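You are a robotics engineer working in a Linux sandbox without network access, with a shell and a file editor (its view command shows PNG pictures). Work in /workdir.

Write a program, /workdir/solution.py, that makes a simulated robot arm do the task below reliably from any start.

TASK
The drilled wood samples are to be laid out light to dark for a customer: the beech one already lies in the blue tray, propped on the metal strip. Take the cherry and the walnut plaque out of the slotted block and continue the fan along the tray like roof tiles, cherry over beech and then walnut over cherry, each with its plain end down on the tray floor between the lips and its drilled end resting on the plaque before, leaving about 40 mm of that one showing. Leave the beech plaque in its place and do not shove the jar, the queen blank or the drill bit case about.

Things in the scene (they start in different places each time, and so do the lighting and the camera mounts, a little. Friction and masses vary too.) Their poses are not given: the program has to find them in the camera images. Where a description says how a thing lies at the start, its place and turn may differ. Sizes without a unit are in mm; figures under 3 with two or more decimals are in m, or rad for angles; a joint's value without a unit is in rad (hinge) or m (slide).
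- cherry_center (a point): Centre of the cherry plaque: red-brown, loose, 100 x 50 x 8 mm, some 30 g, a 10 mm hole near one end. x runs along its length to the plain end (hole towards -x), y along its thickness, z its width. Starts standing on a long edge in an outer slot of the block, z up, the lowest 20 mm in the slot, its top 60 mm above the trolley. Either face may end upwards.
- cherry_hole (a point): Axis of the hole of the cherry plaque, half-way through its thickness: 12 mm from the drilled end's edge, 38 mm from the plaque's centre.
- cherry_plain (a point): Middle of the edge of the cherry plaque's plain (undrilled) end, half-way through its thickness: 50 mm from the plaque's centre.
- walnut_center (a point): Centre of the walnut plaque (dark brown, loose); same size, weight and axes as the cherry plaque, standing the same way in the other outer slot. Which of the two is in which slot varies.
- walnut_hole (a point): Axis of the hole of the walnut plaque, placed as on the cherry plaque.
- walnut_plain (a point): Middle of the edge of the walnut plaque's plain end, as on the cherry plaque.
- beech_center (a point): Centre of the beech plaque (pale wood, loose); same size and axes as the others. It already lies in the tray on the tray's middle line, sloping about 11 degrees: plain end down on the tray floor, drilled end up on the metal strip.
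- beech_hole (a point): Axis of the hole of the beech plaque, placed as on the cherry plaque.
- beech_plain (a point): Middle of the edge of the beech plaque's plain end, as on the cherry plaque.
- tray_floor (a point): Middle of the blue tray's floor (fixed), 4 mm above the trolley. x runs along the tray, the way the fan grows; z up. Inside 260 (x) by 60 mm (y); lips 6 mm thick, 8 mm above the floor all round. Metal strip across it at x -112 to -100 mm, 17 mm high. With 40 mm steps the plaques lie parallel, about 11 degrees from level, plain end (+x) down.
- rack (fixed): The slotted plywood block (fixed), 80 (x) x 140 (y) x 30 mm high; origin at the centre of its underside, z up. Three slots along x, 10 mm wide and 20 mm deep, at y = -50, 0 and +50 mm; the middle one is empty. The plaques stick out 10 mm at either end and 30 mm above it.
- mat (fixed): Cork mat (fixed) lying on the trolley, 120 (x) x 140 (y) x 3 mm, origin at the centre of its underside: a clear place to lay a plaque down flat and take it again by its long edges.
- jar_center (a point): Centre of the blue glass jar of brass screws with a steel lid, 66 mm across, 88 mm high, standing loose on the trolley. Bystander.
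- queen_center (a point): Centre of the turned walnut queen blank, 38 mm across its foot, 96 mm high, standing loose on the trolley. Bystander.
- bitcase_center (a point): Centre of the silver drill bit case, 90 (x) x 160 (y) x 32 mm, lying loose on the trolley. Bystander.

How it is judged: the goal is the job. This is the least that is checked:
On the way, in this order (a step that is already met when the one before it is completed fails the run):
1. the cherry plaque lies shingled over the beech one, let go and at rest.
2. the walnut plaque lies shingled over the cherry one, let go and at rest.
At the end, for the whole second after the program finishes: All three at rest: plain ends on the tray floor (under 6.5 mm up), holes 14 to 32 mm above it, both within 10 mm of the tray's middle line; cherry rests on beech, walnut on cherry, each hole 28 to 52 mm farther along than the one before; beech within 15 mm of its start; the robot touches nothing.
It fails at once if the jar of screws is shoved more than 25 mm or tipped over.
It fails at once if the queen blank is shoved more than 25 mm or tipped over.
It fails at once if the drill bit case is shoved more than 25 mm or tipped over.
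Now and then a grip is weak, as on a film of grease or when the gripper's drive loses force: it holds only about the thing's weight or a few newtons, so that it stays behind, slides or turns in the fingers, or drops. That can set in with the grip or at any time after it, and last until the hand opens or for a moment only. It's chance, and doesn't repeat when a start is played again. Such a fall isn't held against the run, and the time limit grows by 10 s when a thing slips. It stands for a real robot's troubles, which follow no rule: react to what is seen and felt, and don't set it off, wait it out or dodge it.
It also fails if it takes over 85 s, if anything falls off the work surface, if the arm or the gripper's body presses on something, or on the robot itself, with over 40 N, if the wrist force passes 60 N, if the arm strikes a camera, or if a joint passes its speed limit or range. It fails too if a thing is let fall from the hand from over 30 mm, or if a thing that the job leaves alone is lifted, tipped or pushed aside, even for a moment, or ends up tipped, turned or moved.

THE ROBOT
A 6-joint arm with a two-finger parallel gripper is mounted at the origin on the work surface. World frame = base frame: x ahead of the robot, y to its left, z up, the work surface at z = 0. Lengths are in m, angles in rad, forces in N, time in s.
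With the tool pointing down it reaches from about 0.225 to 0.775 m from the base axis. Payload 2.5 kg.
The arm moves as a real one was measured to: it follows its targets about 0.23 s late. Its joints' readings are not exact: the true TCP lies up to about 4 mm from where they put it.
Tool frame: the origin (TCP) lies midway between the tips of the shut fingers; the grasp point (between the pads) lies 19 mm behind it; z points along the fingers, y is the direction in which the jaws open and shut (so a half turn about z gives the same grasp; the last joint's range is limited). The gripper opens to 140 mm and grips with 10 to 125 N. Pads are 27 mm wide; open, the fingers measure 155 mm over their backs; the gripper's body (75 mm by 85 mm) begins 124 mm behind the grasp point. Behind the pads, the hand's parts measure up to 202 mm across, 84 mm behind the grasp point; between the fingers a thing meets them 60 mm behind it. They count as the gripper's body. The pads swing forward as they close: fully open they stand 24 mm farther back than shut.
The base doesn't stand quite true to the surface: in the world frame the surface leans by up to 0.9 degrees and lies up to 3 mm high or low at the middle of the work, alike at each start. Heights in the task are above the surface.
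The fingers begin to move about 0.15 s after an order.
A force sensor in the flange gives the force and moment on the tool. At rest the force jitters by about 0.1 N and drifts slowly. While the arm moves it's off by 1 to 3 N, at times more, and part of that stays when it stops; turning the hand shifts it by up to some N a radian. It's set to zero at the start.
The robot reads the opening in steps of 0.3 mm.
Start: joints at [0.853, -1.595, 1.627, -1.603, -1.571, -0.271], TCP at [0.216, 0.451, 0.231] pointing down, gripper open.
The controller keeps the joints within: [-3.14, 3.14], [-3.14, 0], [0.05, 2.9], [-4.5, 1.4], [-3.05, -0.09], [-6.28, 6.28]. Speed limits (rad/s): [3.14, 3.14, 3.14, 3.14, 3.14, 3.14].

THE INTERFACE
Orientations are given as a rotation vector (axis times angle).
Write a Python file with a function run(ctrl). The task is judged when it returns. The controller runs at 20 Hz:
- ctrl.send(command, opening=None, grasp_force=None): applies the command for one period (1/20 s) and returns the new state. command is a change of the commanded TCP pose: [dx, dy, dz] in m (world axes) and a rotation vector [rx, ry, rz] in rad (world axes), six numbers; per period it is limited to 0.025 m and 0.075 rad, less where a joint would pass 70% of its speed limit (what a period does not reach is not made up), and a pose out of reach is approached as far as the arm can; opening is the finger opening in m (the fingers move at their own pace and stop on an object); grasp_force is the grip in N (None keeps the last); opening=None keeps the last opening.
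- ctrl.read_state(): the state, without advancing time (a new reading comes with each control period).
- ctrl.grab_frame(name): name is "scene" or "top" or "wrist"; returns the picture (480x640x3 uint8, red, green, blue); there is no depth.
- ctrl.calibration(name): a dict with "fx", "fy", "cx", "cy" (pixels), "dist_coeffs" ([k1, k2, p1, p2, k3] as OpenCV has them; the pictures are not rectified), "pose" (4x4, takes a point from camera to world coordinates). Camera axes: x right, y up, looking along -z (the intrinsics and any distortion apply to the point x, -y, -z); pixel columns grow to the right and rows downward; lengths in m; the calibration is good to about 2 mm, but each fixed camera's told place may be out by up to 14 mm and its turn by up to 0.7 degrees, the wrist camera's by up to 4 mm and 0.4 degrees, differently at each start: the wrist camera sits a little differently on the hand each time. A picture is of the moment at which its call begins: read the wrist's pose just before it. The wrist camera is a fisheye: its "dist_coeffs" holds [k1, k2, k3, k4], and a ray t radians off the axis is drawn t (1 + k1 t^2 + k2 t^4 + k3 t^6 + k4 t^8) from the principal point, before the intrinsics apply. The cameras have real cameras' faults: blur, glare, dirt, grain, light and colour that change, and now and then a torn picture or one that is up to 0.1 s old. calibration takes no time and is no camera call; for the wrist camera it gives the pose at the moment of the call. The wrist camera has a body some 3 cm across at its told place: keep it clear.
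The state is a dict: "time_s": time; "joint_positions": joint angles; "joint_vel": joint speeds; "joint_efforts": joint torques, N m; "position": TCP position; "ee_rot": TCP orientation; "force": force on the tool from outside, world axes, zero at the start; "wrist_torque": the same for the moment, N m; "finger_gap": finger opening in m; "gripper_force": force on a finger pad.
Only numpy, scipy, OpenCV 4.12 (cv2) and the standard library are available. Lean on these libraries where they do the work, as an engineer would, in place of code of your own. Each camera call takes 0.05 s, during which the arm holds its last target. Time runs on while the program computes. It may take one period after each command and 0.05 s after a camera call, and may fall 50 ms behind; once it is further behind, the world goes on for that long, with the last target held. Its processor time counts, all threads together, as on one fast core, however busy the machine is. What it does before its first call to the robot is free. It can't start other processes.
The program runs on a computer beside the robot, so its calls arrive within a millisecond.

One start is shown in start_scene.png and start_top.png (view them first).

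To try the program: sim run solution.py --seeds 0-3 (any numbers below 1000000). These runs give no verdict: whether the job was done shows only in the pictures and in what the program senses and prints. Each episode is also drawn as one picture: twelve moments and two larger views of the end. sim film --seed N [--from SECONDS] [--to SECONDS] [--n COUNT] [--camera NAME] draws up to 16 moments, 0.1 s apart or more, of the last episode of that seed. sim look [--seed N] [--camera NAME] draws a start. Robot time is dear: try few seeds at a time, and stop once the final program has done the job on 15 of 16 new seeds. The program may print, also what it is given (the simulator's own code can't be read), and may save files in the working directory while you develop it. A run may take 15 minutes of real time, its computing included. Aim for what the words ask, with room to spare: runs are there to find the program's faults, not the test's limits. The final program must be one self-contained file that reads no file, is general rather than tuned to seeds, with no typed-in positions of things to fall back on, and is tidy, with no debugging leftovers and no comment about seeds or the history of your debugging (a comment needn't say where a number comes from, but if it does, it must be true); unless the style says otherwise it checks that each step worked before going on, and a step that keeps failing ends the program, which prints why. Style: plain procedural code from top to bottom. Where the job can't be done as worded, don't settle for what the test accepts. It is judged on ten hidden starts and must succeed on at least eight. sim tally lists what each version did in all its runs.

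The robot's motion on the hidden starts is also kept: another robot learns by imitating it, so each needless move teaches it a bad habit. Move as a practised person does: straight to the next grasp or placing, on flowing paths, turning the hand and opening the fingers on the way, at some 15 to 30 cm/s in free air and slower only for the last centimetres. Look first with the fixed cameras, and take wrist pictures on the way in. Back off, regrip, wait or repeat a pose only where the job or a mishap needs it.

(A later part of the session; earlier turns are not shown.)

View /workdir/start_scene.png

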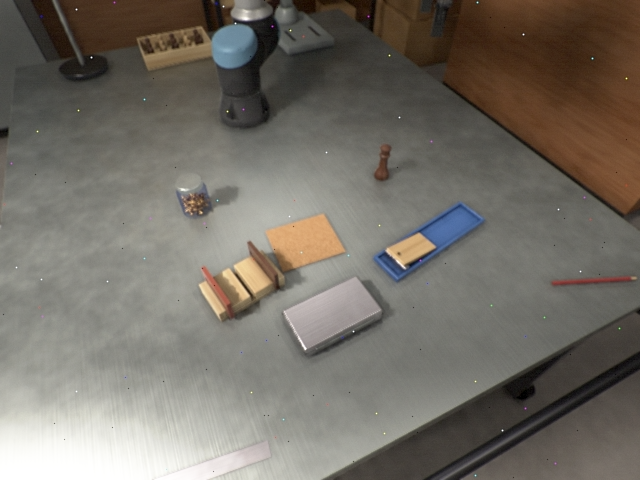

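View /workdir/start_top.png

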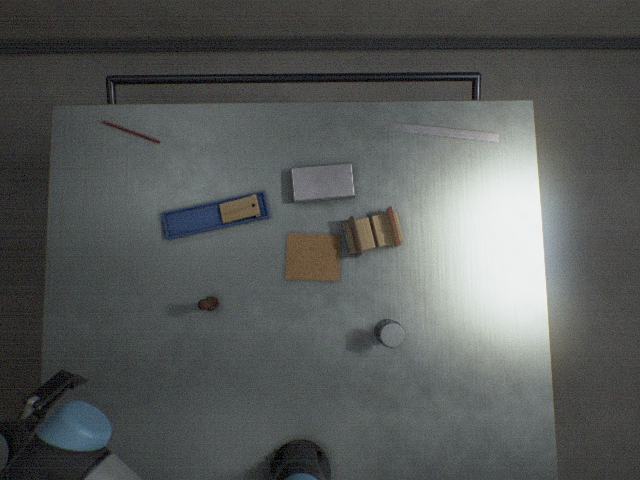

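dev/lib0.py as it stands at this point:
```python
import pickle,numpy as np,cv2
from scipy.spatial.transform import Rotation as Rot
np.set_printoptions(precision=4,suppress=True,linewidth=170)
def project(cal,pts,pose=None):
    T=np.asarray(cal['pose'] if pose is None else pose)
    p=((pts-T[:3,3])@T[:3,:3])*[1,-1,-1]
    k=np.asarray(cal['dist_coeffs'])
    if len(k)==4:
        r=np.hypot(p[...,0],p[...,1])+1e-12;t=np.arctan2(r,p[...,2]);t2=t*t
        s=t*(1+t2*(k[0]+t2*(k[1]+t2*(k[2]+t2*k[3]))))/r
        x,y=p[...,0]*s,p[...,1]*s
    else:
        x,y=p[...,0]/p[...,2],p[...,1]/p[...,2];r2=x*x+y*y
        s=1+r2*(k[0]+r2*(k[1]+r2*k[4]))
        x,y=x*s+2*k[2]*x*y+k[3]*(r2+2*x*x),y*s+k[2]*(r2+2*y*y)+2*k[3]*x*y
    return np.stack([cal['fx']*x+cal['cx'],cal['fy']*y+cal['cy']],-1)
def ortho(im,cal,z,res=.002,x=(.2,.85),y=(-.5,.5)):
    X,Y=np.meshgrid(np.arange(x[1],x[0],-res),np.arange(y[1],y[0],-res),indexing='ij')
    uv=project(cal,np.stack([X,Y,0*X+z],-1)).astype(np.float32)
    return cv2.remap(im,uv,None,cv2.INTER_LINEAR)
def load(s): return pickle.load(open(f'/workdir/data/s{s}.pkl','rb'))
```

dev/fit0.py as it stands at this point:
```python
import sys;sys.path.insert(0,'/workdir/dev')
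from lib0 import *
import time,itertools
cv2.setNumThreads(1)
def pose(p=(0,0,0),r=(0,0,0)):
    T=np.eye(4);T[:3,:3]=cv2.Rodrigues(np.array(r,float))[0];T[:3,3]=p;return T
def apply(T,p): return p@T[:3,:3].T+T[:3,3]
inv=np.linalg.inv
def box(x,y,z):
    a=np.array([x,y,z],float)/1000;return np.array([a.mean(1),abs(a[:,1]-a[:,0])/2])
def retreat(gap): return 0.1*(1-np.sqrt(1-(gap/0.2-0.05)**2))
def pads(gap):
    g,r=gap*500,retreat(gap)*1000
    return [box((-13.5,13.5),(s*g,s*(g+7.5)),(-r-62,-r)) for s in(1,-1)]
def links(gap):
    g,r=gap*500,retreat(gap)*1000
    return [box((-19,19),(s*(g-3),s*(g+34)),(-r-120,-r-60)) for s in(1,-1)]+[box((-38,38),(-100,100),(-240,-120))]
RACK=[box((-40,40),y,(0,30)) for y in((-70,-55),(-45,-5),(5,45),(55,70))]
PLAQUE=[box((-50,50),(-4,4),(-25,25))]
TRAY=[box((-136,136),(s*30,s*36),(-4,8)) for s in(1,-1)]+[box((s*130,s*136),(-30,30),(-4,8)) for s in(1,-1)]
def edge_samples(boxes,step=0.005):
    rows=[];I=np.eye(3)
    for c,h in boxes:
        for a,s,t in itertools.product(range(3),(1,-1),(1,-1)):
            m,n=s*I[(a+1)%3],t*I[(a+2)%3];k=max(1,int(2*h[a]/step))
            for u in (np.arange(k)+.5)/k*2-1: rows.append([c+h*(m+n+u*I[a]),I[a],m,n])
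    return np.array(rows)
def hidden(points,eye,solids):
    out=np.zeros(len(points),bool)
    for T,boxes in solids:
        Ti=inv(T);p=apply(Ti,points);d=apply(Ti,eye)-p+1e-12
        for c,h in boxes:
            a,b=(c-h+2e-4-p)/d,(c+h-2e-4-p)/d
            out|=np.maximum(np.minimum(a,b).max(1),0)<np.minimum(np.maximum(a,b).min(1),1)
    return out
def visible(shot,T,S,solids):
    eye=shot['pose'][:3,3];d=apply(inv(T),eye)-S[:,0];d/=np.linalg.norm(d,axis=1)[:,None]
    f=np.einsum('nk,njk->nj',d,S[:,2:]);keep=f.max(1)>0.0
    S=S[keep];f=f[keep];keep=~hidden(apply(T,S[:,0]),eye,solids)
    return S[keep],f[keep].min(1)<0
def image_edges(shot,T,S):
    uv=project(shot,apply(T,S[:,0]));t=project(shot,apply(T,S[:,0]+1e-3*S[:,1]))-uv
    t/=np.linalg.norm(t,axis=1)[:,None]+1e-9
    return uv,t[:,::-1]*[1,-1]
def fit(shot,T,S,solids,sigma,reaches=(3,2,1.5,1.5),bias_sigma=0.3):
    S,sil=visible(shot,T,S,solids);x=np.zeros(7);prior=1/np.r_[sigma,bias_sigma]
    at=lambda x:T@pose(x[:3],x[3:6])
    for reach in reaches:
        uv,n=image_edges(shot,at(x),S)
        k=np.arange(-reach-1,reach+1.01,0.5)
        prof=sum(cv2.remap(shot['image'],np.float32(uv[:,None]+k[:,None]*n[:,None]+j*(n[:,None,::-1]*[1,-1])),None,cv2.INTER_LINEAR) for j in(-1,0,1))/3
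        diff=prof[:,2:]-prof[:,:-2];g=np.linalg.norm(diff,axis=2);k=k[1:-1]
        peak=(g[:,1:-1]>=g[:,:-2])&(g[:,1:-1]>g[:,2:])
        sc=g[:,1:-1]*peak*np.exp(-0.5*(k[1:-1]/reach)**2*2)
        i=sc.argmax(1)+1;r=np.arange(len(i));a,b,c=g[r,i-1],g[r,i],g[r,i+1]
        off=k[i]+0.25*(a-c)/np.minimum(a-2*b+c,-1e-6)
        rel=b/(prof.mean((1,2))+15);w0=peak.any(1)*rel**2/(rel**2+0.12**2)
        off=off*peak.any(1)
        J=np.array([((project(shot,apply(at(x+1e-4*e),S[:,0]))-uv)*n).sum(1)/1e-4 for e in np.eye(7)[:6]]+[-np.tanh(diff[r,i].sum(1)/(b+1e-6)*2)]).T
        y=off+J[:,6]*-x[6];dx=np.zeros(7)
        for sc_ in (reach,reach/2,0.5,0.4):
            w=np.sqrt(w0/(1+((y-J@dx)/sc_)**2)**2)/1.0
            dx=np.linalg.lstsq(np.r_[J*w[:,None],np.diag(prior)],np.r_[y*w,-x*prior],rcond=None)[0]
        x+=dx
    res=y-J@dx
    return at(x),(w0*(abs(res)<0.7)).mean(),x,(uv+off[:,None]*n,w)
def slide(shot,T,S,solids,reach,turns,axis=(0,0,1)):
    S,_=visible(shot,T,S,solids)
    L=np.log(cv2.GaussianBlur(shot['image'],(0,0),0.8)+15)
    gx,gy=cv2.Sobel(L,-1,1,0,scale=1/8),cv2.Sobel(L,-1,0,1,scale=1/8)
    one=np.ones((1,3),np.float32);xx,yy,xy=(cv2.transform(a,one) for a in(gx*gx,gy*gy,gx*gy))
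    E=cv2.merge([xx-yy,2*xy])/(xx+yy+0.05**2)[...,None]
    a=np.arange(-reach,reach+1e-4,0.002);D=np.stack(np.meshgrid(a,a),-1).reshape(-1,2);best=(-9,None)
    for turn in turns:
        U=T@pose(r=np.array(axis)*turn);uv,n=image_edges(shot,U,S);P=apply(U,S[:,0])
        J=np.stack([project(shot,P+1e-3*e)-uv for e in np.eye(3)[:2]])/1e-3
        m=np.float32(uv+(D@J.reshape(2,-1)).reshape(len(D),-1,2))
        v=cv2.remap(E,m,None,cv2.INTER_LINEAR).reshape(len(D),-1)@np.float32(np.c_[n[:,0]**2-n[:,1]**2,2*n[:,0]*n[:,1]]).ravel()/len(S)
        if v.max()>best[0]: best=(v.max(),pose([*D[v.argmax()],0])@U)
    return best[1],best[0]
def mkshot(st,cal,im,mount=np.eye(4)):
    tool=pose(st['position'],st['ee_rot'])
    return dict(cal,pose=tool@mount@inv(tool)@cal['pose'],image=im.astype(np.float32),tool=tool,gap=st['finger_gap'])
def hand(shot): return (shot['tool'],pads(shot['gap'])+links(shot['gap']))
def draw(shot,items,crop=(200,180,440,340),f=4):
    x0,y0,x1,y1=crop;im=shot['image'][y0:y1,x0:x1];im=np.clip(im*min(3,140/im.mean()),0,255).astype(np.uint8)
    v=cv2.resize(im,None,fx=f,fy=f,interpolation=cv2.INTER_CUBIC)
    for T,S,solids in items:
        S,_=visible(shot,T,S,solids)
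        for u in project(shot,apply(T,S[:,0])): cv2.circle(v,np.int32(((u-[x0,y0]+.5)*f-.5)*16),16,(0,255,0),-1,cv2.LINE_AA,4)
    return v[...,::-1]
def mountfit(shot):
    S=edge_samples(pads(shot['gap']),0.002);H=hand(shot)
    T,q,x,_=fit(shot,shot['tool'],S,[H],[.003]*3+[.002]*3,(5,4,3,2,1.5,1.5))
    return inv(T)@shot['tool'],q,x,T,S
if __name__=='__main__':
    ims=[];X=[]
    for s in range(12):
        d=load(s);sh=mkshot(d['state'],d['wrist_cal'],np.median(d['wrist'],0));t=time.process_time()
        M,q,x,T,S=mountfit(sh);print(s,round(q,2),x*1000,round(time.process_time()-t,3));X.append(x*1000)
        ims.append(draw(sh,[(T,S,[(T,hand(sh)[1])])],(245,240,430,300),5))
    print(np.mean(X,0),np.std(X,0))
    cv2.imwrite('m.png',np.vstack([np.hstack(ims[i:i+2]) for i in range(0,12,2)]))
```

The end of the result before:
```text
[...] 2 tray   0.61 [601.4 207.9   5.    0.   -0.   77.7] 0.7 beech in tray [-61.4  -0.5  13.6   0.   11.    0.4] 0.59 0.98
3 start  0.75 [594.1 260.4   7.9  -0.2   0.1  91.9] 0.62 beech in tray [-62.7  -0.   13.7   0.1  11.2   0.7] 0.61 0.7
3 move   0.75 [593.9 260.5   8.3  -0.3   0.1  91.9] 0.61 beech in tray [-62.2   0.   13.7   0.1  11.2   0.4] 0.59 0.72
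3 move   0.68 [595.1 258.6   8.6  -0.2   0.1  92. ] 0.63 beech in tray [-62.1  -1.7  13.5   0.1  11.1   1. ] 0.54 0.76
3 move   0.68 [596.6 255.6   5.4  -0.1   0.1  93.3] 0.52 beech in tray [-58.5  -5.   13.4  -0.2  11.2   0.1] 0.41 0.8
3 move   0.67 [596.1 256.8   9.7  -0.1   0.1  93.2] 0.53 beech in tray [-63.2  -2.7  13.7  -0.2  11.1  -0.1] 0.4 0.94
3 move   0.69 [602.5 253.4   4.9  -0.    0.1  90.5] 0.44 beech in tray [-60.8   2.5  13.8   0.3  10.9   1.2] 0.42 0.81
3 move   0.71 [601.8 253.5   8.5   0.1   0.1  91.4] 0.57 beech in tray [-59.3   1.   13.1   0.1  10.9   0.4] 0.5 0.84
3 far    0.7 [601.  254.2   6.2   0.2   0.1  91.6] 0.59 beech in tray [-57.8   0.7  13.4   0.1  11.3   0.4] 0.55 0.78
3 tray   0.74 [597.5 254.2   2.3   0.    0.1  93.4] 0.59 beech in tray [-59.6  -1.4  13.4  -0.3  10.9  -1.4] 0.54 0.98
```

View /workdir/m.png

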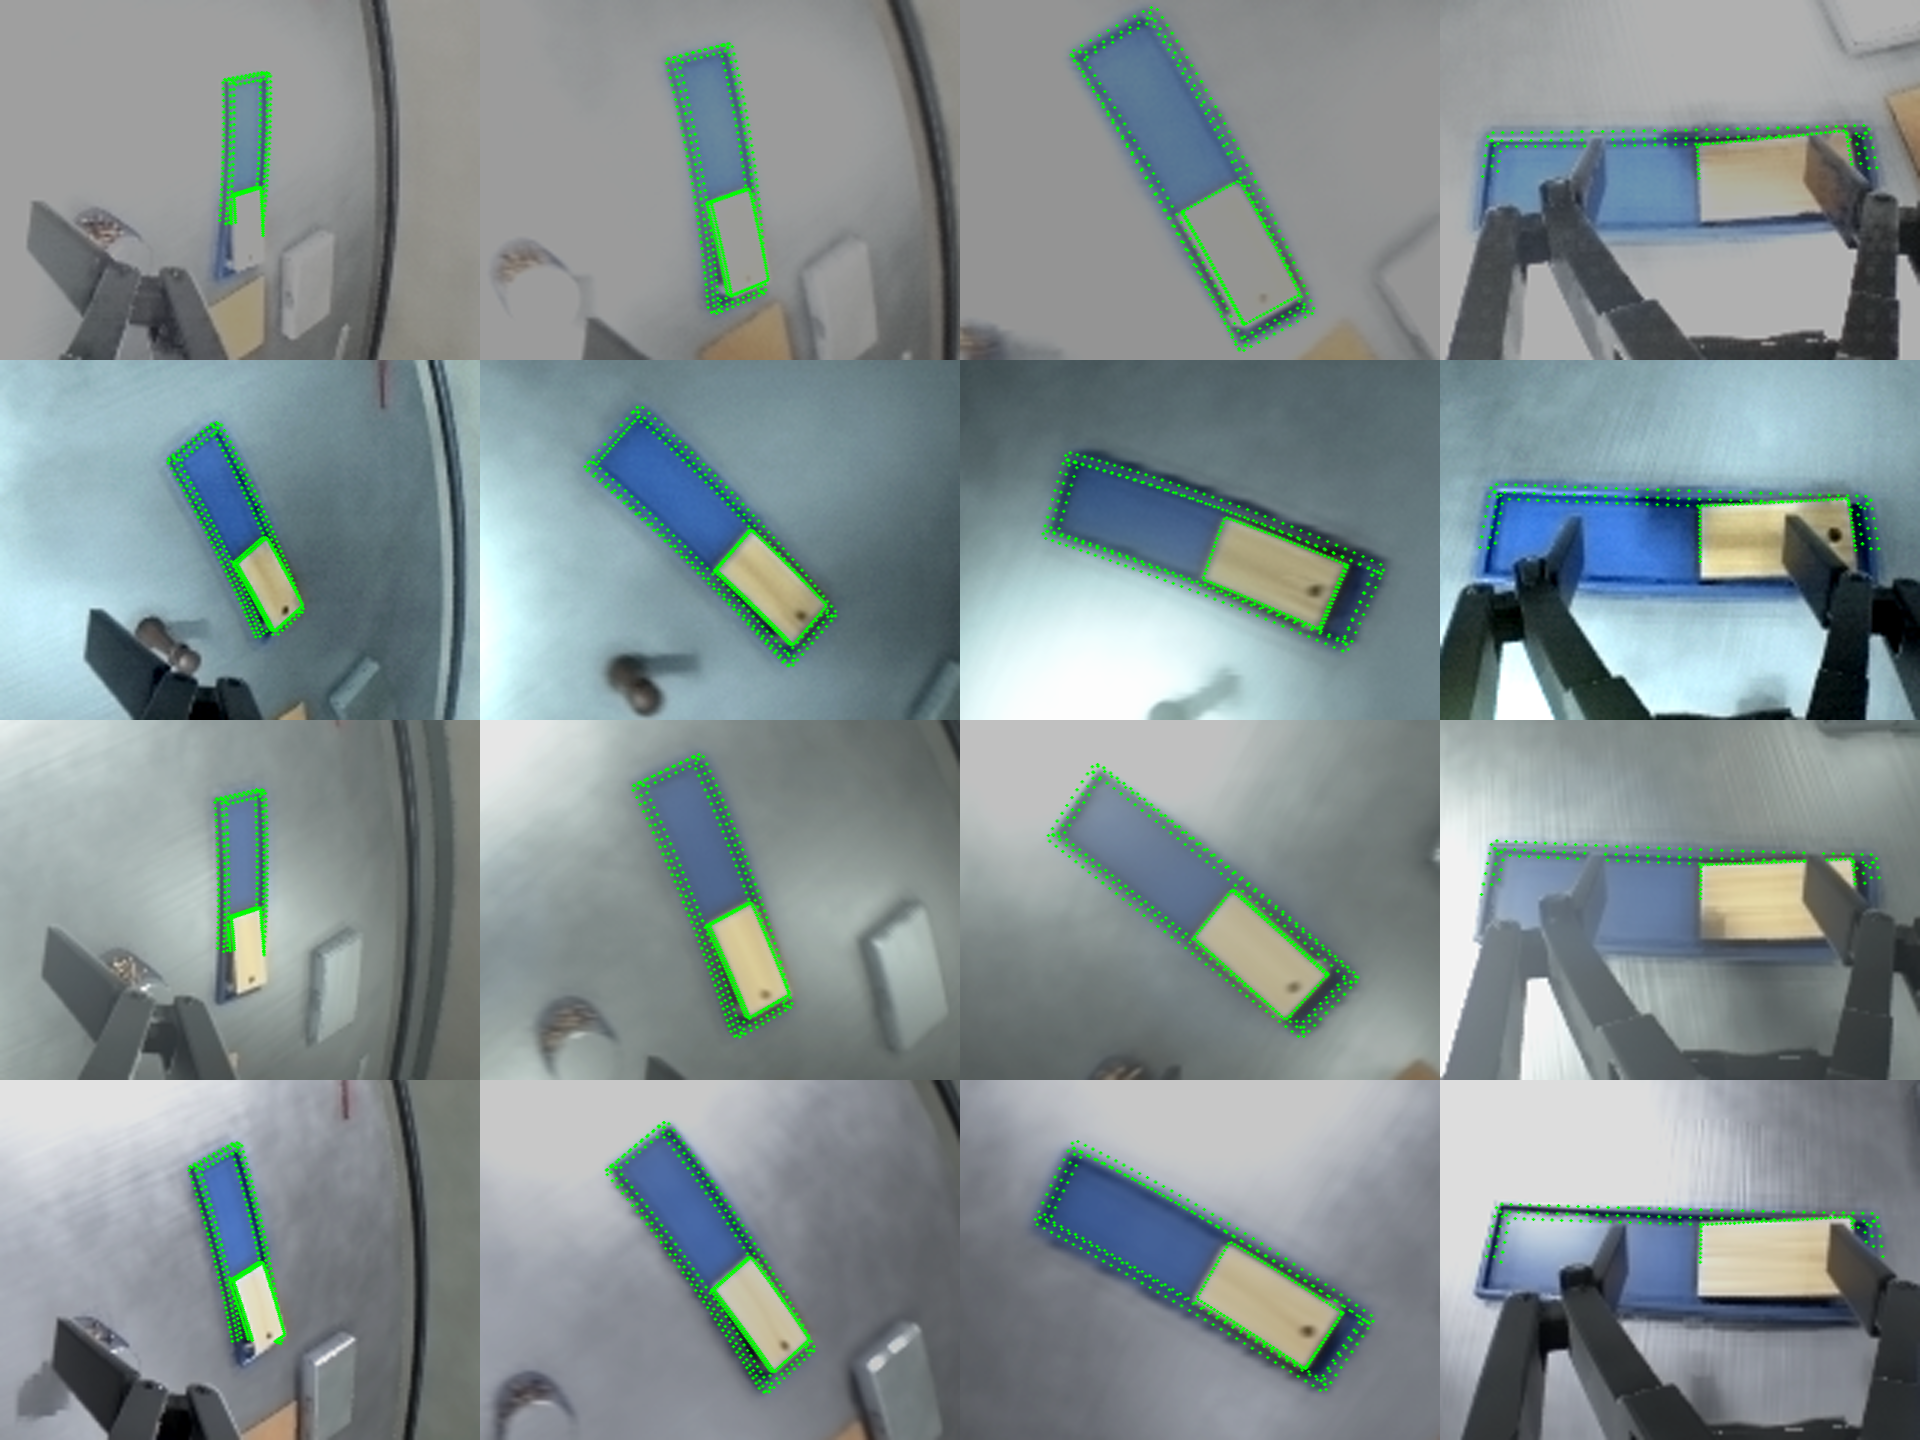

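```bash
cd /workdir; cat > solution.py <<'E'
"""Shingle the cherry and the walnut plaque onto the beech one in the blue tray."""
import itertools

import cv2
import numpy as np
from scipy import fft
from scipy.spatial.transform import Rotation

cv2.setNumThreads(1)
inv = np.linalg.inv
norm = np.linalg.norm
UP = np.array([0.0, 0.0, 1.0])

STEP = 0.042
SLOPE = np.radians(11)
GRIP_FORCE = 40.0
SPARE = 0.020
FREE_SPEED = 0.28
TURN_SPEED = 1.0
TRAVEL_HEIGHT = 0.115
BLEND = 0.45


# ---------------------------------------------------------------- geometry

def pose(place=(0, 0, 0), turn=(0, 0, 0)):
    frame = np.eye(4)
    frame[:3, :3] = cv2.Rodrigues(np.array(turn, float))[0]
    frame[:3, 3] = place
    return frame


def carry(frame, points):
    return points @ frame[:3, :3].T + frame[:3, 3]


def box(x, y, z):
    """Centre and half sizes in m of a box given by its extents in mm."""
    ends = np.array([x, y, z]) / 1000
    return np.array([ends.mean(1), abs(ends[:, 1] - ends[:, 0]) / 2])


def grid(halves, step):
    axes = [np.linspace(-h, h, int(round(2 * h / step)) + 1) for h in halves]
    return np.stack(np.meshgrid(*axes), -1).reshape(-1, len(halves))


def edge_samples(boxes, step):
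    """Rows of (point, direction, the two face normals) along the boxes' edges."""
    axes, rows = np.eye(3), []
    for (centre, half), a, s, t in itertools.product(boxes, range(3), (1, -1), (1, -1)):
        m, n = s * axes[(a + 1) % 3], t * axes[(a + 2) % 3]
        count = max(1, int(2 * half[a] / step))
        for u in (np.arange(count) + 0.5) / count * 2 - 1:
            rows.append([centre + half * (m + n + u * axes[a]), axes[a], m, n])
    return np.array(rows)


PLAQUE = np.array([box((-50, 50), (-25, 25), (-4, 4))])
SHAPES = {
    "beech": PLAQUE, "cherry": PLAQUE, "walnut": PLAQUE,
    "rack": np.array([box((-40, 40), y, (0, 30)) for y in ((-70, -55), (-45, -5), (5, 45), (55, 70))]),
    "tray": np.array([box((-136, 136), (s * 30, s * 36), (0, 12)) for s in (1, -1)]
                     + [box((s * 130, s * 136), (-30, 30), (0, 12)) for s in (1, -1)]
                     + [box((-130, 130), (-30, 30), (0, 4))]),
    "mat": np.array([box((-60, 60), (-70, 70), (0, 3))]),
    "case": np.array([box((-45, 45), (-80, 80), (0, 32))]),
}
ROUND = {"jar": (0.033, 0.088), "queen": (0.019, 0.096)}
EDGES = {name: edge_samples(boxes[:4], 0.008 if name == "tray" else 0.004) for name, boxes in SHAPES.items()}
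FLOOR = 0.004
FLIP = pose(turn=(np.pi, 0, 0))


def pad_setback(gap):
    """How far the finger tips stand behind the TCP: they swing on 100 mm links."""
    return 0.1 * (1 - np.sqrt(1 - (gap / 0.2 - 0.05) ** 2))


def hand_boxes(gap):
    """The hand in the tool frame: pads, links, body, wrist and camera."""
    g, tip = gap * 500, -1000 * pad_setback(gap)
    boxes = [box((-13.5, 13.5), (s * g, s * (g + 7.5)), (tip - 65, tip)) for s in (1, -1)]
    inner, outer, z = np.linspace([g + 1, g + 32, tip - 65], [6, 72, -185], 6).T
    for s, i in itertools.product((1, -1), range(5)):
        boxes.append(box((-19, 19), (s * inner[i + 1], s * max(outer[i:i + 2])), z[i:i + 2]))
    return np.array(boxes + [box((-38, 38), (-45, 45), (-244, -143)), box((-50, 50), (-50, 50), (-380, -244)),
                             box((38, 101), (-37, -1), (-245, -205))])


def hand_points(gap):
    points = []
    for centre, half in hand_boxes(gap):
        inside = grid(half, min(0.012, 2 * half.min()))
        points.append(centre + inside[np.isclose(abs(inside), half).any(1)])
    return np.concatenate(points)


def box_distance(points, frame, boxes):
    out = abs(carry(inv(frame), points)[:, None] - boxes[:, 0]) - boxes[:, 1]
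    return (norm(np.maximum(out, 0), axis=2) + np.minimum(out.max(2), 0)).min(initial=1.0)


def clearances(points, scene, ignore):
    """Least distance of the points from the things to work among, and from the bystanders."""
    points = points[points[:, 2] < 0.14]
    low = points[points[:, 2] < 0.075]
    work = [box_distance(low, scene[n], SHAPES[n]) for n in SHAPES if n not in (ignore, "case")]
    work.append(points[:, 2].min(initial=1.0) - scene["mat"][2, 3])
    bystanders = [box_distance(low, scene["case"], SHAPES["case"])]
    for name, (radius, height) in ROUND.items():
        d = points - scene[name][:3, 3]
        side, above = norm(d[:, :2], axis=1) - radius, d[:, 2] - height
        bystanders.append(np.hypot(np.maximum(side, 0), np.maximum(above, 0)).min(initial=1.0))
    return min(work), min(bystanders)


# ---------------------------------------------------------------- motion

def tool_pose(state):
    return pose(state["position"], state["ee_rot"])


def to_numbers(tool, near_yaw):
    """A tool pose as place, lean (two numbers) and yaw, the yaw kept within the last joint's range."""
    lean = Rotation.align_vectors(tool[:3, 2], -UP)[0].as_rotvec()
    upright = pose(turn=-lean) @ tool
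    yaw = near_yaw + (np.arctan2(upright[1, 0], upright[0, 0]) - near_yaw + np.pi) % (2 * np.pi) - np.pi
    wound = yaw - np.arctan2(tool[1, 3], tool[0, 3])
    if abs(wound) > 4.0:
        yaw -= 2 * np.pi * np.sign(wound)
    return np.r_[tool[:3, 3], lean[:2], yaw]


def from_numbers(v):
    return pose(v[:3], (v[3], v[4], 0)) @ pose(turn=(0, 0, v[5])) @ FLIP


def now(arm):
    return arm["ctrl"].read_state()["time_s"]


def halt(arm, tool):
    """Drop the queued path and make the given pose the target."""
    yaw = arm["path"][-1][5] if "path" in arm else 0.0
    arm["times"], arm["path"] = [now(arm)], [to_numbers(tool, yaw)]


def queue(arm, tool, speed):
    """Add a straight stretch to the path; a path that has only just run out goes on without a stop."""
    last, goal = arm["path"][-1], to_numbers(tool, arm["path"][-1][5])
    if arm["times"][-1] < now(arm) - 0.16:
        arm["times"].append(now(arm))
        arm["path"].append(last)
    duration = max(norm(goal[:3] - last[:3]) / speed, norm(goal[3:] - last[3:]) / TURN_SPEED, 0.01)
    arm["times"].append(arm["times"][-1] + duration)
    arm["path"].append(goal)


def tick(arm, opening=None):
    """Send one period of the path, its corners rounded by a moving average."""
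    moments = now(arm) + 0.05 - np.linspace(0, BLEND, 15)
    weights = np.hanning(17)[1:-1]
    goal = from_numbers([np.average(np.interp(moments, arm["times"], v), weights=weights)
                         for v in np.transpose(arm["path"])])
    shift = goal[:3, 3] - arm["sent"][:3, 3]
    turn = Rotation.from_matrix(goal[:3, :3] @ arm["sent"][:3, :3].T).as_rotvec()
    share = 1 / max(1, norm(shift) / 0.022, norm(turn) / 0.068)
    place = arm["sent"][:3, 3] + share * shift
    arm["sent"] = pose(turn=share * turn) @ arm["sent"]
    arm["sent"][:3, 3] = place
    return arm["ctrl"].send(share * np.r_[shift, turn], opening=opening, grasp_force=GRIP_FORCE)


def follow(arm, longer=0.0, opening=None, stop=None):
    """Follow the path to its end and `longer` s more. False if stop(state) cut it short."""
    end = max(arm["times"][-1], now(arm)) + longer
    while now(arm) < end - 0.025:
        state = tick(arm, opening)
        if stop and stop(state):
            return False
    return True


# ---------------------------------------------------------------- pictures

def project(shot, points):
    p = (points - shot["pose"][:3, 3]) @ shot["pose"][:3, :3] * (1, -1, -1)
    k = shot["dist_coeffs"]
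    if len(k) == 4:
        r = np.hypot(p[..., 0], p[..., 1]) + 1e-12
        t = np.arctan2(r, p[..., 2])
        scale = t * np.polyval([*k[::-1], 1], t * t) / r
    else:
        scale = np.polyval([k[4], k[1], k[0], 1], (p[..., 0] ** 2 + p[..., 1] ** 2) / p[..., 2] ** 2) / p[..., 2]
    return p[..., :2] * scale[..., None] * (shot["fx"], shot["fy"]) + (shot["cx"], shot["cy"])


def look(arm, camera="wrist", frames=1):
    """A picture with its calibration and the hand's pose. Several frames give their median."""
    state, shot = arm["ctrl"].read_state(), dict(arm["ctrl"].calibration(camera))
    images = [arm["ctrl"].grab_frame(camera) for _ in range(frames)]
    image = images[0] if frames == 1 else np.median(images, axis=0)
    shot.update(image=np.float32(image), tool=tool_pose(state), gap=state["finger_gap"])
    if camera == "wrist":
        shot["pose"] = shot["tool"] @ arm["mount"] @ inv(shot["tool"]) @ shot["pose"]
    return shot


def sample(image, pixels):
    return cv2.remap(image, np.float32(pixels), None, cv2.INTER_LINEAR, borderMode=cv2.BORDER_REPLICATE)


def edge_field(image, faint):
    """Edge direction as a doubled-angle vector, of length near 1 wherever the contrast is above `faint`."""
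    log = cv2.log(cv2.GaussianBlur(image, (0, 0), 0.7) + 15)
    gx, gy = cv2.Sobel(log, -1, 1, 0, scale=1 / 8), cv2.Sobel(log, -1, 0, 1, scale=1 / 8)
    xx, yy, xy = (cv2.transform(a, np.ones((1, 3), np.float32)) for a in (gx * gx, gy * gy, gx * gy))
    total = xx + yy + faint ** 2
    return cv2.merge([(xx - yy) / total, 2 * xy / total])


def in_view(shot, scene, points):
    """Which points are hidden neither by the things nor by the hand."""
    seen = np.ones(len(points), bool)
    solids = [(scene[n], SHAPES[n]) for n in SHAPES if n in scene] + [(shot["tool"], hand_boxes(shot["gap"]))]
    for frame, boxes in solids:
        start = carry(inv(frame), points).T[:, None]
        ray = carry(inv(frame), shot["pose"][:3, 3])[:, None, None] - start + 1e-12
        centre, half = boxes[:, 0].T[..., None], boxes[:, 1].T[..., None] - 3e-4
        a, b = (centre - half - start) / ray, (centre + half - start) / ray
        seen &= (np.maximum(np.minimum(a, b).max(0), 0) >= np.minimum(np.maximum(a, b).min(0), 1)).all(0)
    return seen


def visible_edges(shot, scene, names):
    """Pairs of close points on the named things' visible edges, in the frame of the first thing."""
    pairs = []
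    for name in names:
        rows = EDGES[name]
        to_eye = carry(inv(scene[name]), shot["pose"][:3, 3]) - rows[:, 0]
        rows = rows[np.einsum("nk,njk->nj", to_eye, rows[:, 2:]).max(1) > 0]
        pairs.append(carry(scene[name], np.stack([rows[:, 0], rows[:, 0] + 1e-3 * rows[:, 1]], 1)))
    pairs = np.concatenate(pairs)
    return carry(inv(scene[names[0]]), pairs[in_view(shot, scene, pairs[:, 0])])


def draw_edges(shot, frame, pairs):
    """Pixel, unit normal and pixel shift per metre of each edge sample."""
    points = carry(frame, pairs)
    pixels = project(shot, np.concatenate([points, points[:, :1] + 1e-3 * frame[:3, :3].T], 1))
    moves = pixels[:, 1:] - pixels[:, :1]
    normal = moves[:, 0, ::-1] * (1, -1) / (norm(moves[:, 0], axis=1)[:, None] + 1e-9)
    return pixels[:, 0], normal, moves[:, 1:] / 1e-3


def search(shot, frame, pairs, shifts, yaws=(0,)):
    """The best of the given shifts and turns of a frame, by how well its edges meet the picture's."""
    pixels = project(shot, carry(frame, pairs[:, 0]))
    corner = np.clip(pixels.min(0) - 30, 0, (600, 440)).astype(int)
    end = np.maximum(pixels.max(0) + 30, corner + 8).astype(int)
    field = edge_field(shot["image"][corner[1]:end[1], corner[0]:end[0]], 0.08)
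    trials = []
    for yaw in yaws:
        turned = frame @ pose(turn=(0, 0, yaw))
        pixels, n, moves = draw_edges(shot, turned, pairs)
        moved = np.float32(shifts) @ np.float32(moves.transpose(1, 0, 2).reshape(3, -1))
        found = sample(field, moved.reshape(len(shifts), -1, 2) + np.float32(pixels - corner))
        wanted = np.float32(np.c_[n[:, 0] ** 2 - n[:, 1] ** 2, 2 * n[:, 0] * n[:, 1]])
        scores = found.reshape(len(shifts), -1) @ wanted.ravel()
        trials.append((scores.max(), turned @ pose(shifts[scores.argmax()])))
    return max(trials, key=lambda trial: trial[0])[1]


def edge_offsets(shot, frame, pairs, reach):
    """Per sample: pixels to the nearest edge, its weight, and the change per unit of the frame's motion."""
    pixels, normal, moves = draw_edges(shot, frame, pairs)
    steps = np.arange(-reach - 1.5, reach + 1.6, 0.5)
    across = pixels[:, None] + steps[:, None] * normal[:, None]
    profile = sum(sample(shot["image"], across + j * normal[:, None, ::-1] * (1, -1)) for j in (-1, 0, 1)) / 3
    slope = norm(profile[:, 2:] - profile[:, :-2], axis=2)
    left, mid, right = slope[:, :-2], slope[:, 1:-1], slope[:, 2:]
    peaks = mid * (mid >= left) * (mid > right)
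    best = np.arange(len(pairs)), (peaks * np.exp(-(steps[2:-2] / reach) ** 2)).argmax(1)
    bend = np.minimum(left + right - 2 * mid, -1e-6)[best]
    offset = steps[2:-2][best[1]] + np.clip(0.25 * (left - right)[best] / bend, -0.5, 0.5)
    contrast = peaks[best] / (profile.mean((1, 2)) + 15)
    along = np.einsum("nkj,nj->nk", moves, normal)
    return np.c_[offset, contrast ** 2 / (contrast ** 2 + 0.12 ** 2), along, np.cross(pairs[:, 0], along)]


def refine(views, frame, sigma, reaches=(2.5, 1.5, 1.5)):
    """Robust fit of a frame to the edges in (shot, pairs) views. Also the share of edges that agree."""
    prior, moved = np.diag(1 / np.array(sigma)), np.zeros(6)
    for reach in reaches:
        rows = np.concatenate([edge_offsets(shot, frame, pairs, reach) for shot, pairs in views])
        offset, weight, jacobian = rows[:, 0], rows[:, 1], rows[:, 2:]
        change = np.zeros(6)
        for scale in (reach, reach / 2, 0.6, 0.5):
            w = np.sqrt(weight) / (1 + ((offset - jacobian @ change) / scale) ** 2)
            change = np.linalg.lstsq(np.r_[jacobian * w[:, None], prior], np.r_[offset * w, -prior @ moved])[0]
        moved += change
        frame = frame @ pose(change[:3], change[3:])
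    return frame, np.mean(weight * (abs(offset - jacobian @ change) < 0.7))


def locate(shot, scene, names, reach=0.0, sigma=(0.01, 0.01, 0.004, 0.004, 0.004, 0.05)):
    """Fit the named things as one body. Returns the first one's pose, or None if it isn't seen well."""
    frame, pairs = scene[names[0]], visible_edges(shot, scene, names)
    if len(pairs) < 20:
        return None
    if reach:
        frame = search(shot, frame, pairs[::2], grid((reach, reach, 0), 0.002), np.linspace(-0.05, 0.05, 5))
    frame, agreement = refine([(shot, pairs)], frame, sigma)
    return frame if agreement > 0.3 else None


def move_things(scene, names, frame):
    """Move the named things as one body, so that the first takes the given pose."""
    change = frame @ inv(scene[names[0]])
    scene.update({name: change @ scene[name] for name in names})


def median_pose(frames):
    last = frames[-1]
    changes = [inv(last) @ frame for frame in frames[-3:]]
    return last @ pose(np.median([c[:3, 3] for c in changes], axis=0),
                       np.median([cv2.Rodrigues(c[:3, :3])[0].ravel() for c in changes], axis=0))


def calibrate_mount(shot):
    """How the wrist camera really sits on the hand, from the outlines of the two pads."""
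    boxes = hand_boxes(shot["gap"])[:2] - [[0], [0.00065]]
    rows = edge_samples(boxes, 0.0015)
    to_eye = carry(inv(shot["tool"]), shot["pose"][:3, 3]) - rows[:, 0]
    outline = np.einsum("nk,njk->nj", to_eye, rows[:, 2:]).prod(1) < 0
    rows = rows[outline & (rows[:, 0, 2] > -pad_setback(shot["gap"]) - 0.036)]
    pairs = np.stack([rows[:, 0], rows[:, 0] + 1e-3 * rows[:, 1]], 1)
    seen = search(shot, shot["tool"], pairs, grid((0.006, 0.006, 0.005), 0.001))
    seen, agreement = refine([(shot, pairs)], seen, [0.004] * 3 + [0.002] * 3)
    return inv(seen) @ shot["tool"] if agreement > 0.4 else np.eye(4)


def colour_at(shot, frame, points):
    return sample(shot["image"], project(shot, carry(frame, points))[None])[0]


def redness(shot, frame):
    """How red a plaque's upper half is."""
    points = grid((0.04, 0.024, 0.002), 0.004)
    points = points[carry(frame, points)[:, 2] > frame[2, 3] + 0.012]
    red, green, blue = np.log(colour_at(shot, frame, points) + 10).T
    return np.median(red - green) + 0.3 * np.median(red)


def hole_evidence(shot, frame):
    """Positive if the hole is at the plaque's -x end, negative if at its +x end."""
    disc = grid((0.003, 0.003, 0), 0.001)
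    stands_out = []
    for side in (-1, 1):
        face = np.median(colour_at(shot, frame, disc * (2, 1, 1) + (side * 0.022, 0, 0)), axis=0)
        hole = colour_at(shot, frame, disc + (side * 0.038, 0, 0))
        stands_out.append(norm(np.log((hole + 15) / (face + 15)), axis=1).mean())
    return stands_out[0] - stands_out[1]


# ---------------------------------------------------------------- survey from above

CELL = 0.004
MAP_X, MAP_Y = np.meshgrid(0.12 + CELL * np.arange(192), CELL * np.arange(-144, 144))
YAWS = np.radians(np.arange(-90, 90, 5))


def rectangle(frame, half_x, half_y):
    """A rectangle about the frame's origin, drawn on the map of the work area."""
    x, y = MAP_X - frame[0, 3], MAP_Y - frame[1, 3]
    inside = np.minimum(half_x - abs(frame[0, 0] * x + frame[1, 0] * y), half_y - abs(frame[0, 1] * x + frame[1, 1] * y))
    return np.float32(np.clip(0.5 + inside / CELL, 0, 1))


def against_surround(mask):
    ring = cv2.dilate(mask, np.ones((7, 7))) - mask
    return mask / mask.sum() - ring / ring.sum()


def outline_of(mask):
    mask = cv2.GaussianBlur(mask, (0, 0), 0.6)
    slope = cv2.Sobel(mask, -1, 1, 0) + 1j * cv2.Sobel(mask, -1, 0, 1)
    doubled = slope ** 2 / np.sum(abs(slope) ** 2)
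    return {"cos": doubled.real, "sin": doubled.imag}


def pattern(name, yaw):
    """What a thing looks like from above, as the spectra of weights for the layers of table_map."""
    at = pose((MAP_X[0, 96], 0, 0), (0, 0, yaw))
    if name == "tray":
        whole = rectangle(at, 0.136, 0.036)
        layers = {"warm": (2 * rectangle(at @ pose((-0.062, 0, 0)), 0.049, 0.025) - whole) / whole.sum()}
    elif name == "mat":
        patch = against_surround(rectangle(at, 0.06, 0.07))
        layers = {"warm": patch, "busy": -0.7 * patch}
    elif name == "rack":
        blocks = sum(rectangle(at @ pose(centre), *half[:2]) for centre, half in SHAPES["rack"])
        layers = {"warm": against_surround(rectangle(at, 0.04, 0.07)), **outline_of(blocks)}
    elif name == "case":
        layers = outline_of(rectangle(at, 0.045, 0.08))
    else:
        disc = np.float32(np.clip(0.5 + (ROUND[name][0] - 0.002 - np.hypot(MAP_X - at[0, 3], MAP_Y)) / CELL, 0, 1))
        patch = against_surround(disc)
        layers = outline_of(disc) if name == "jar" else {"warm": patch, "light": -patch}
    return {key: fft.rfft2(fft.ifftshift(layer)).conj() for key, layer in layers.items()}


SURVEY = {"tray": (0.010, np.r_[YAWS, YAWS + np.pi]), "mat": (0.003, YAWS), "rack": (0.032, YAWS),
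          "case": (0.032, YAWS), "queen": (0.055, [0.0]), "jar": (0.085, [0.0])}
PATTERNS = {name: [pattern(name, yaw) for yaw in yaws] for name, (_, yaws) in SURVEY.items()}


def table_map(shot, height):
    """The picture laid out flat at the given height, as layers measured against the bare trolley."""
    flat = sample(shot["image"], project(shot, np.dstack([MAP_X, MAP_Y, np.full_like(MAP_X, height)])))
    bare = cv2.medianBlur(np.uint8(cv2.resize(flat, None, fx=0.25, fy=0.25, interpolation=cv2.INTER_AREA)), 19)
    tint = np.log((flat + 10) / (np.float32(cv2.resize(bare, flat.shape[1::-1])) + 10))
    cos, sin = cv2.split(edge_field(flat, 0.05))
    return {"warm": np.tanh((tint[..., 0] - tint[..., 2]) / 0.4), "light": tint.mean(2),
            "cos": cos, "sin": sin, "busy": np.hypot(cos, sin)}


def survey(top):
    """Find everything on the trolley in the top camera's picture."""
    scene, free = {}, np.float32(np.hypot(MAP_X, MAP_Y) > 0.2)
    for name, (height, yaws) in SURVEY.items():
        layers = table_map(top, height)
        spectra = {key: fft.rfft2(layers[key]) for key in PATTERNS[name][0]}
        scores = np.array([fft.irfft2(sum(spectra[key] * p[key] for key in p)) for p in PATTERNS[name]]) * free
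        k, row, column = np.unravel_index(scores.argmax(), scores.shape)
        if scores.max() < 0.2:
            raise RuntimeError(f"the {name} is not to be seen from above")
        scene[name] = pose((MAP_X[row, column], MAP_Y[row, column], 0), (0, 0, yaws[k]))
        half = abs(SHAPES[name]).sum(1).max(0)[:2] if name in SHAPES else [ROUND[name][0]] * 2
        free *= 1 - rectangle(scene[name], half[0] + 0.018, half[1] + 0.018)
    scene["beech"] = scene["tray"] @ shingle(-0.0145, SLOPE)
    for name, y in (("cherry", -0.05), ("walnut", 0.05)):
        scene[name] = scene["rack"] @ pose((0, y, 0.035), (np.pi / 2, 0, 0))
    for names in (["tray", "beech"], ["rack", "cherry", "walnut"]):
        frame = locate(top, scene, names, 0.006, (0.01, 0.01, 1e-4, 1e-4, 1e-4, 0.05))
        if frame is not None:
            move_things(scene, names, frame)
    if redness(top, scene["cherry"]) < redness(top, scene["walnut"]):
        scene["cherry"], scene["walnut"] = scene["walnut"], scene["cherry"]
    return scene


# ---------------------------------------------------------------- planning

def shingle(foot, slope):
    """Pose in the tray of a plaque whose plain end stands on the floor at x = foot."""
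    return pose((foot, 0, FLOOR), (0, slope, 0)) @ pose((-0.05, 0, 0.004))


def foot_of(scene, name):
    """Middle of the lower edge of a plaque's plain end, in the tray's frame."""
    return carry(inv(scene["tray"]) @ scene[name], np.array([0.05, 0, -0.004]))


def release_pose(scene, under):
    return scene["tray"] @ shingle(foot_of(scene, under)[0] + STEP, SLOPE + np.radians(1.5))


def make_grip(width, lean, yaw, inset):
    """Tool pose in the plaque's frame, the pads' lowest corner `inset` above its underside."""
    by_ends = width > 0.075
    tool = pose(turn=(-lean, 0, 0) if by_ends else (0, lean, 0)) @ pose(turn=(0, 0, yaw)) @ FLIP
    pad = carry(tool, grid((0.0135, 0, 0.015), 0.001) - (0, 0, 0.015 + pad_setback(width)))
    rise = inset - 0.004 - pad[:, 2].min()
    touch = pad[pad[:, 2] + rise < 0.004].mean(0)
    return pose((-touch[0] - (0 if by_ends else 0.018), -touch[1], rise)) @ tool


GRIPS = [(0.1, lean, make_grip(0.1, lean, yaw, inset)) for lean in np.radians(np.arange(-30, 61, 5))
         for yaw in (-np.pi / 2, np.pi / 2) for inset in (0.0, 0.002)]
HAND = {gap: hand_points(gap) for gap in (0.05, 0.05 + SPARE, 0.1, 0.1 + SPARE)}


def way_out(tool):
    direction = 2 * UP - tool[:3, 2]
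    return direction / direction[2]


def within_reach(tool):
    wrist = tool[:3, 3] - 0.344 * tool[:3, 2]
    return norm(wrist - 0.1625 * UP) < 0.80 and norm(wrist[:2]) > 0.22 and tool[2, 2] < -0.45


def crowding(tool, gaps, scene, name):
    """Cost of a hand pose and of the way to it: infinite if it hits something."""
    points = np.concatenate([carry(tool, HAND[gap]) for gap in gaps])
    work, bystanders = clearances(points, scene, name)
    if work < -0.0008 or bystanders < 0.004:
        return np.inf
    return 100 * max(0.025 - bystanders, 0) + 3000 * max(0.012 - bystanders, 0) / 10


def plan_grip(arm, scene, name, target):
    here, options = arm["path"][-1], []
    for (width, lean, grip), plaque in itertools.product(GRIPS, (scene[name], scene[name] @ FLIP)):
        take, put = plaque @ grip, target @ grip
        if within_reach(take) and within_reach(put):
            a = to_numbers(take, here[5])
            b = to_numbers(put, a[5])
            cost = 0.1 * norm(a[3:] - here[3:]) + 0.1 * norm(b[3:] - a[3:])
            cost += norm(a[3:5]) ** 2 + norm(b[3:5]) ** 2 - put[2, 0] + 100 * (grip[2, 3] - 0)* 0 + 2 * max(-lean, 0)
            options.append((cost, width, plaque, grip))
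    best = (np.inf,)
    for cost, width, plaque, grip in sorted(options, key=lambda option: option[0]):
        if cost >= best[0]:
            break
        cost += crowding(plaque @ grip, (width, width + SPARE), scene, name)
        cost += crowding(pose(0.003 * UP) @ target @ grip, (width,), scene, name)
        if cost < best[0]:
            best = (cost, width, plaque, grip)
    print("plan", name, best[0], np.degrees(np.arccos(-best[3][2, 2])), best[3][:3, 3])
    return best[1:]


# ---------------------------------------------------------------- the job

def raised(tool, height):
    return pose(height * way_out(tool)) @ tool


def pick(arm, scene, name, width, grip):
    names = ["rack"] + [n for n in ("cherry", "walnut") if abs(scene[n][2, 2]) < 0.3]
    queue(arm, raised(scene[name] @ grip, 0.09), FREE_SPEED)
    follow(arm, opening=width + SPARE)
    seen = []
    for height, speed, reach in ((0.055, 0.09, 0.024), (0.038, 0.06, 0.008), (0.024, 0.05, 0), (0.012, 0.04, 0)):
        queue(arm, raised(scene[name] @ grip, height), speed)
        follow(arm)
        shot = look(arm)
        frame = locate(shot, scene, names, reach)
        if frame is not None:
            seen.append(frame)
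            move_things(scene, names, median_pose(seen))
        print("rack", None if frame is None else frame[:3, 3], "hole", [round(hole_evidence(shot, scene[n]), 2) for n in names[1:]],
              "red", [round(redness(shot, scene[n]), 2) for n in names[1:]])
    frame = locate(shot, scene, [name], 0, (0.005, 0.0005, 0.0005, 0.003, 0.003, 0.003))
    print("slide", (inv(scene[name]) @ frame)[:3, 3])
    scene[name] = frame
    queue(arm, scene[name] @ grip, 0.04)
    follow(arm, 0.5)
    follow(arm, 0.55, opening=width - 0.02)


def place(arm, scene, name, under, width, grip):
    names = ["tray", "beech"] + (["cherry"] if name == "walnut" else [])
    held = inv(grip)
    tool = from_numbers(arm["path"][-1])
    queue(arm, pose(0.035 * UP) @ tool, 0.10)
    queue(arm, pose(0.08 * UP) @ tool, 0.2)
    queue(arm, pose(0.10 * UP) @ release_pose(scene, under) @ inv(held), FREE_SPEED)
    seen, helds = [], []
    for height, speed, reach in ((0.055, 0.12, 0.01), (0.035, 0.07, 0.006), (0.02, 0.05, 0), (0.009, 0.035, 0)):
        queue(arm, pose(height * UP) @ release_pose(scene, under) @ inv(held), speed)
        follow(arm)
        shot = look(arm)
        scene[name] = shot["tool"] @ held
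        frame = locate(shot, scene, [name], 0, (0.001, 0.003, 0.002, 0.03, 0.005, 0.005))
        if frame is not None:
            helds.append(inv(shot["tool"]) @ frame)
            held = median_pose(helds)
            print("held", (grip @ helds[-1])[:3, 3], cv2.Rodrigues((grip @ helds[-1])[:3, :3])[0].ravel())
        frame = locate(shot, scene, names, reach)
        print("tray", None if frame is None else (frame[:3, 3], np.degrees(np.arctan2(frame[1, 0], frame[0, 0]))))
        if frame is not None:
            seen.append(frame)
            move_things(scene, names, median_pose(seen))
    goal = release_pose(scene, under) @ inv(held)
    rest = arm["ctrl"].read_state()["force"][2]
    queue(arm, pose(-0.004 * UP) @ goal, 0.015)
    if not follow(arm, 0.7, stop=lambda state: state["force"][2] > rest + 4):
        tool = tool_pose(arm["ctrl"].read_state())
        print("touch", tool[:3, 3] - goal[:3, 3])
        halt(arm, tool)
    follow(arm, 0.35, opening=width + 0.014)
    scene[name] = release_pose(scene, under)
    queue(arm, raised(from_numbers(arm["path"][-1]), 0.02), 0.08)
    queue(arm, raised(from_numbers(arm["path"][-1]), 0.08), 0.2)
    follow(arm)
    shot = look(arm)
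    move_things(scene, names + [name], locate(shot, scene, names + [name], 0.008))
    scene[name] = locate(shot, scene, [name], 0.008)
    print("laid", foot_of(scene, name), foot_of(scene, under))


def run(ctrl):
    arm = {"ctrl": ctrl, "sent": tool_pose(ctrl.read_state()), "mount": np.eye(4)}
    halt(arm, arm["sent"])
    scene = survey(look(arm, "top", 3))
    shot = look(arm, frames=3)
    arm["mount"] = calibrate_mount(shot)
    shot["pose"] = shot["tool"] @ arm["mount"] @ inv(shot["tool"]) @ shot["pose"]
    frame = locate(shot, scene, ["tray", "beech"], 0.034)
    print("mount", arm["mount"][:3, 3], "shift", frame[:3, 3] - scene["tray"][:3, 3], now(arm))
    shift = pose(frame[:3, 3] - scene["tray"][:3, 3])
    scene = {name: shift @ frame for name, frame in scene.items()}
    for name, under in (("cherry", "beech"), ("walnut", "cherry")):
        width, scene[name], grip = plan_grip(arm, scene, name, release_pose(scene, under))
        pick(arm, scene, name, width, grip)
        place(arm, scene, name, under, width, grip)
    follow(arm, 0.8)
E
cat > dev/rec.py <<'E'
import sys,pickle,time,numpy as np,importlib.util,builtins,traceback
np.set_printoptions(precision=4,suppress=True,linewidth=200)
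spec=importlib.util.spec_from_file_location('sol','/workdir/solution.py');S=importlib.util.module_from_spec(spec);spec.loader.exec_module(S)
class Proxy:
    def __init__(s,c): s.c=c;s.log=[];s.frames=[];s.fits=[]
    def read_state(s): return s.c.read_state()
    def calibration(s,n): return s.c.calibration(n)
    def grab_frame(s,n):
        st,cal=s.c.read_state(),s.c.calibration(n);im=s.c.grab_frame(n);s.frames.append((n,st,cal,im));return im
    def send(s,cmd,opening=None,grasp_force=None):
        st=s.c.send(cmd,opening=opening,grasp_force=grasp_force);s.log.append((np.array(cmd),opening,st));return st
def run(ctrl,hook=None):
    p=Proxy(ctrl);ref=S.refine
    def refine(views,frame,*a,**k):
        out=ref(views,frame,*a,**k)
        p.fits.append((len(p.frames)-1,[({k:v for k,v in sh.items() if k!='image'},pairs) for sh,pairs in views],frame,out));return out
    S.refine=refine
    S.print=lambda *a:builtins.print(f"{ctrl.read_state()['time_s']:5.2f}",*a)
    if hook: hook(S,p)
    try: S.run(p)
    except Exception: builtins.print(traceback.format_exc())
    name=f'/workdir/data/r_{abs(hash(round(float(ctrl.calibration("top")["pose"][0][3]),7)))%1000000}.pkl'
    pickle.dump((p.log,p.frames,p.fits),open(name,'wb'));builtins.print('saved',name)
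E
cat > dev/go.sh <<'E'
#!/bin/bash
# run the recording wrapper and name the recordings by seed
cd /workdir; sim run ${2:-dev/rec.py} --seeds $1 > data/last.txt 2>&1
python3 - <<'P'
import re,os
seed=None
for l in open('/workdir/data/last.txt'):
    m=re.match(r'seed (\d+):',l)
    if m: seed=m[1]
    m=re.search(r'saved (\S+)',l)
    if m: os.replace(m[1],f'/workdir/data/run{seed}.pkl')
    else: print(l.rstrip())
P
E
chmod +x dev/go.sh
python3 - <<'E'
import sys,time;sys.path.insert(0,'dev');sys.path.insert(0,'.')
t=time.time()
import solution as S
from lib0 import load,np
print('import',time.time()-t)
for s in range(12):
    d=load(s);mk=lambda n:dict(d[n+'_cal'],image=np.float32(np.median(d[n],0)),tool=S.tool_pose(d['state']),gap=.1399)
    top=mk('top');t=time.process_time();sc=S.survey(top);t1=time.process_time()-t
    print(s,round(t1,2),{k:v[:2,3].round(3).tolist() for k,v in sc.items() if k in('tray','rack','jar','queen','case','mat')},round(S.redness(top,sc['cherry'])-S.redness(top,sc['walnut']),2),S.calibrate_mount(mk('wrist'))[:3,3]*1000)
    arm={'path':[S.to_numbers(S.tool_pose(d['state']),0)]}
    for n in('cherry','walnut'):
        t=time.process_time();S.plan_grip(arm,sc,n,S.release_pose(sc,'beech'));print(round(time.process_time()-t,2))
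E
```

```text
import 5.092792272567749
0 1.31 {'tray': [0.644, 0.186], 'mat': [0.604, -0.056], 'rack': [0.606, -0.254], 'case': [0.748, -0.052], 'queen': [0.392, -0.224], 'jar': [0.416, 0.232]} 0.33 [ 1.8372 -0.2421  1.5426]
Traceback (most recent call last):
  File "<stdin>", line 12, in <module>
  File "/workdir/solution.py", line 522, in plan_grip
    print("plan", name, best[0], np.degrees(np.arccos(-best[3][2, 2])), best[3][:3, 3])
                                                       ~~~~^^^
IndexError: tuple index out of range
```

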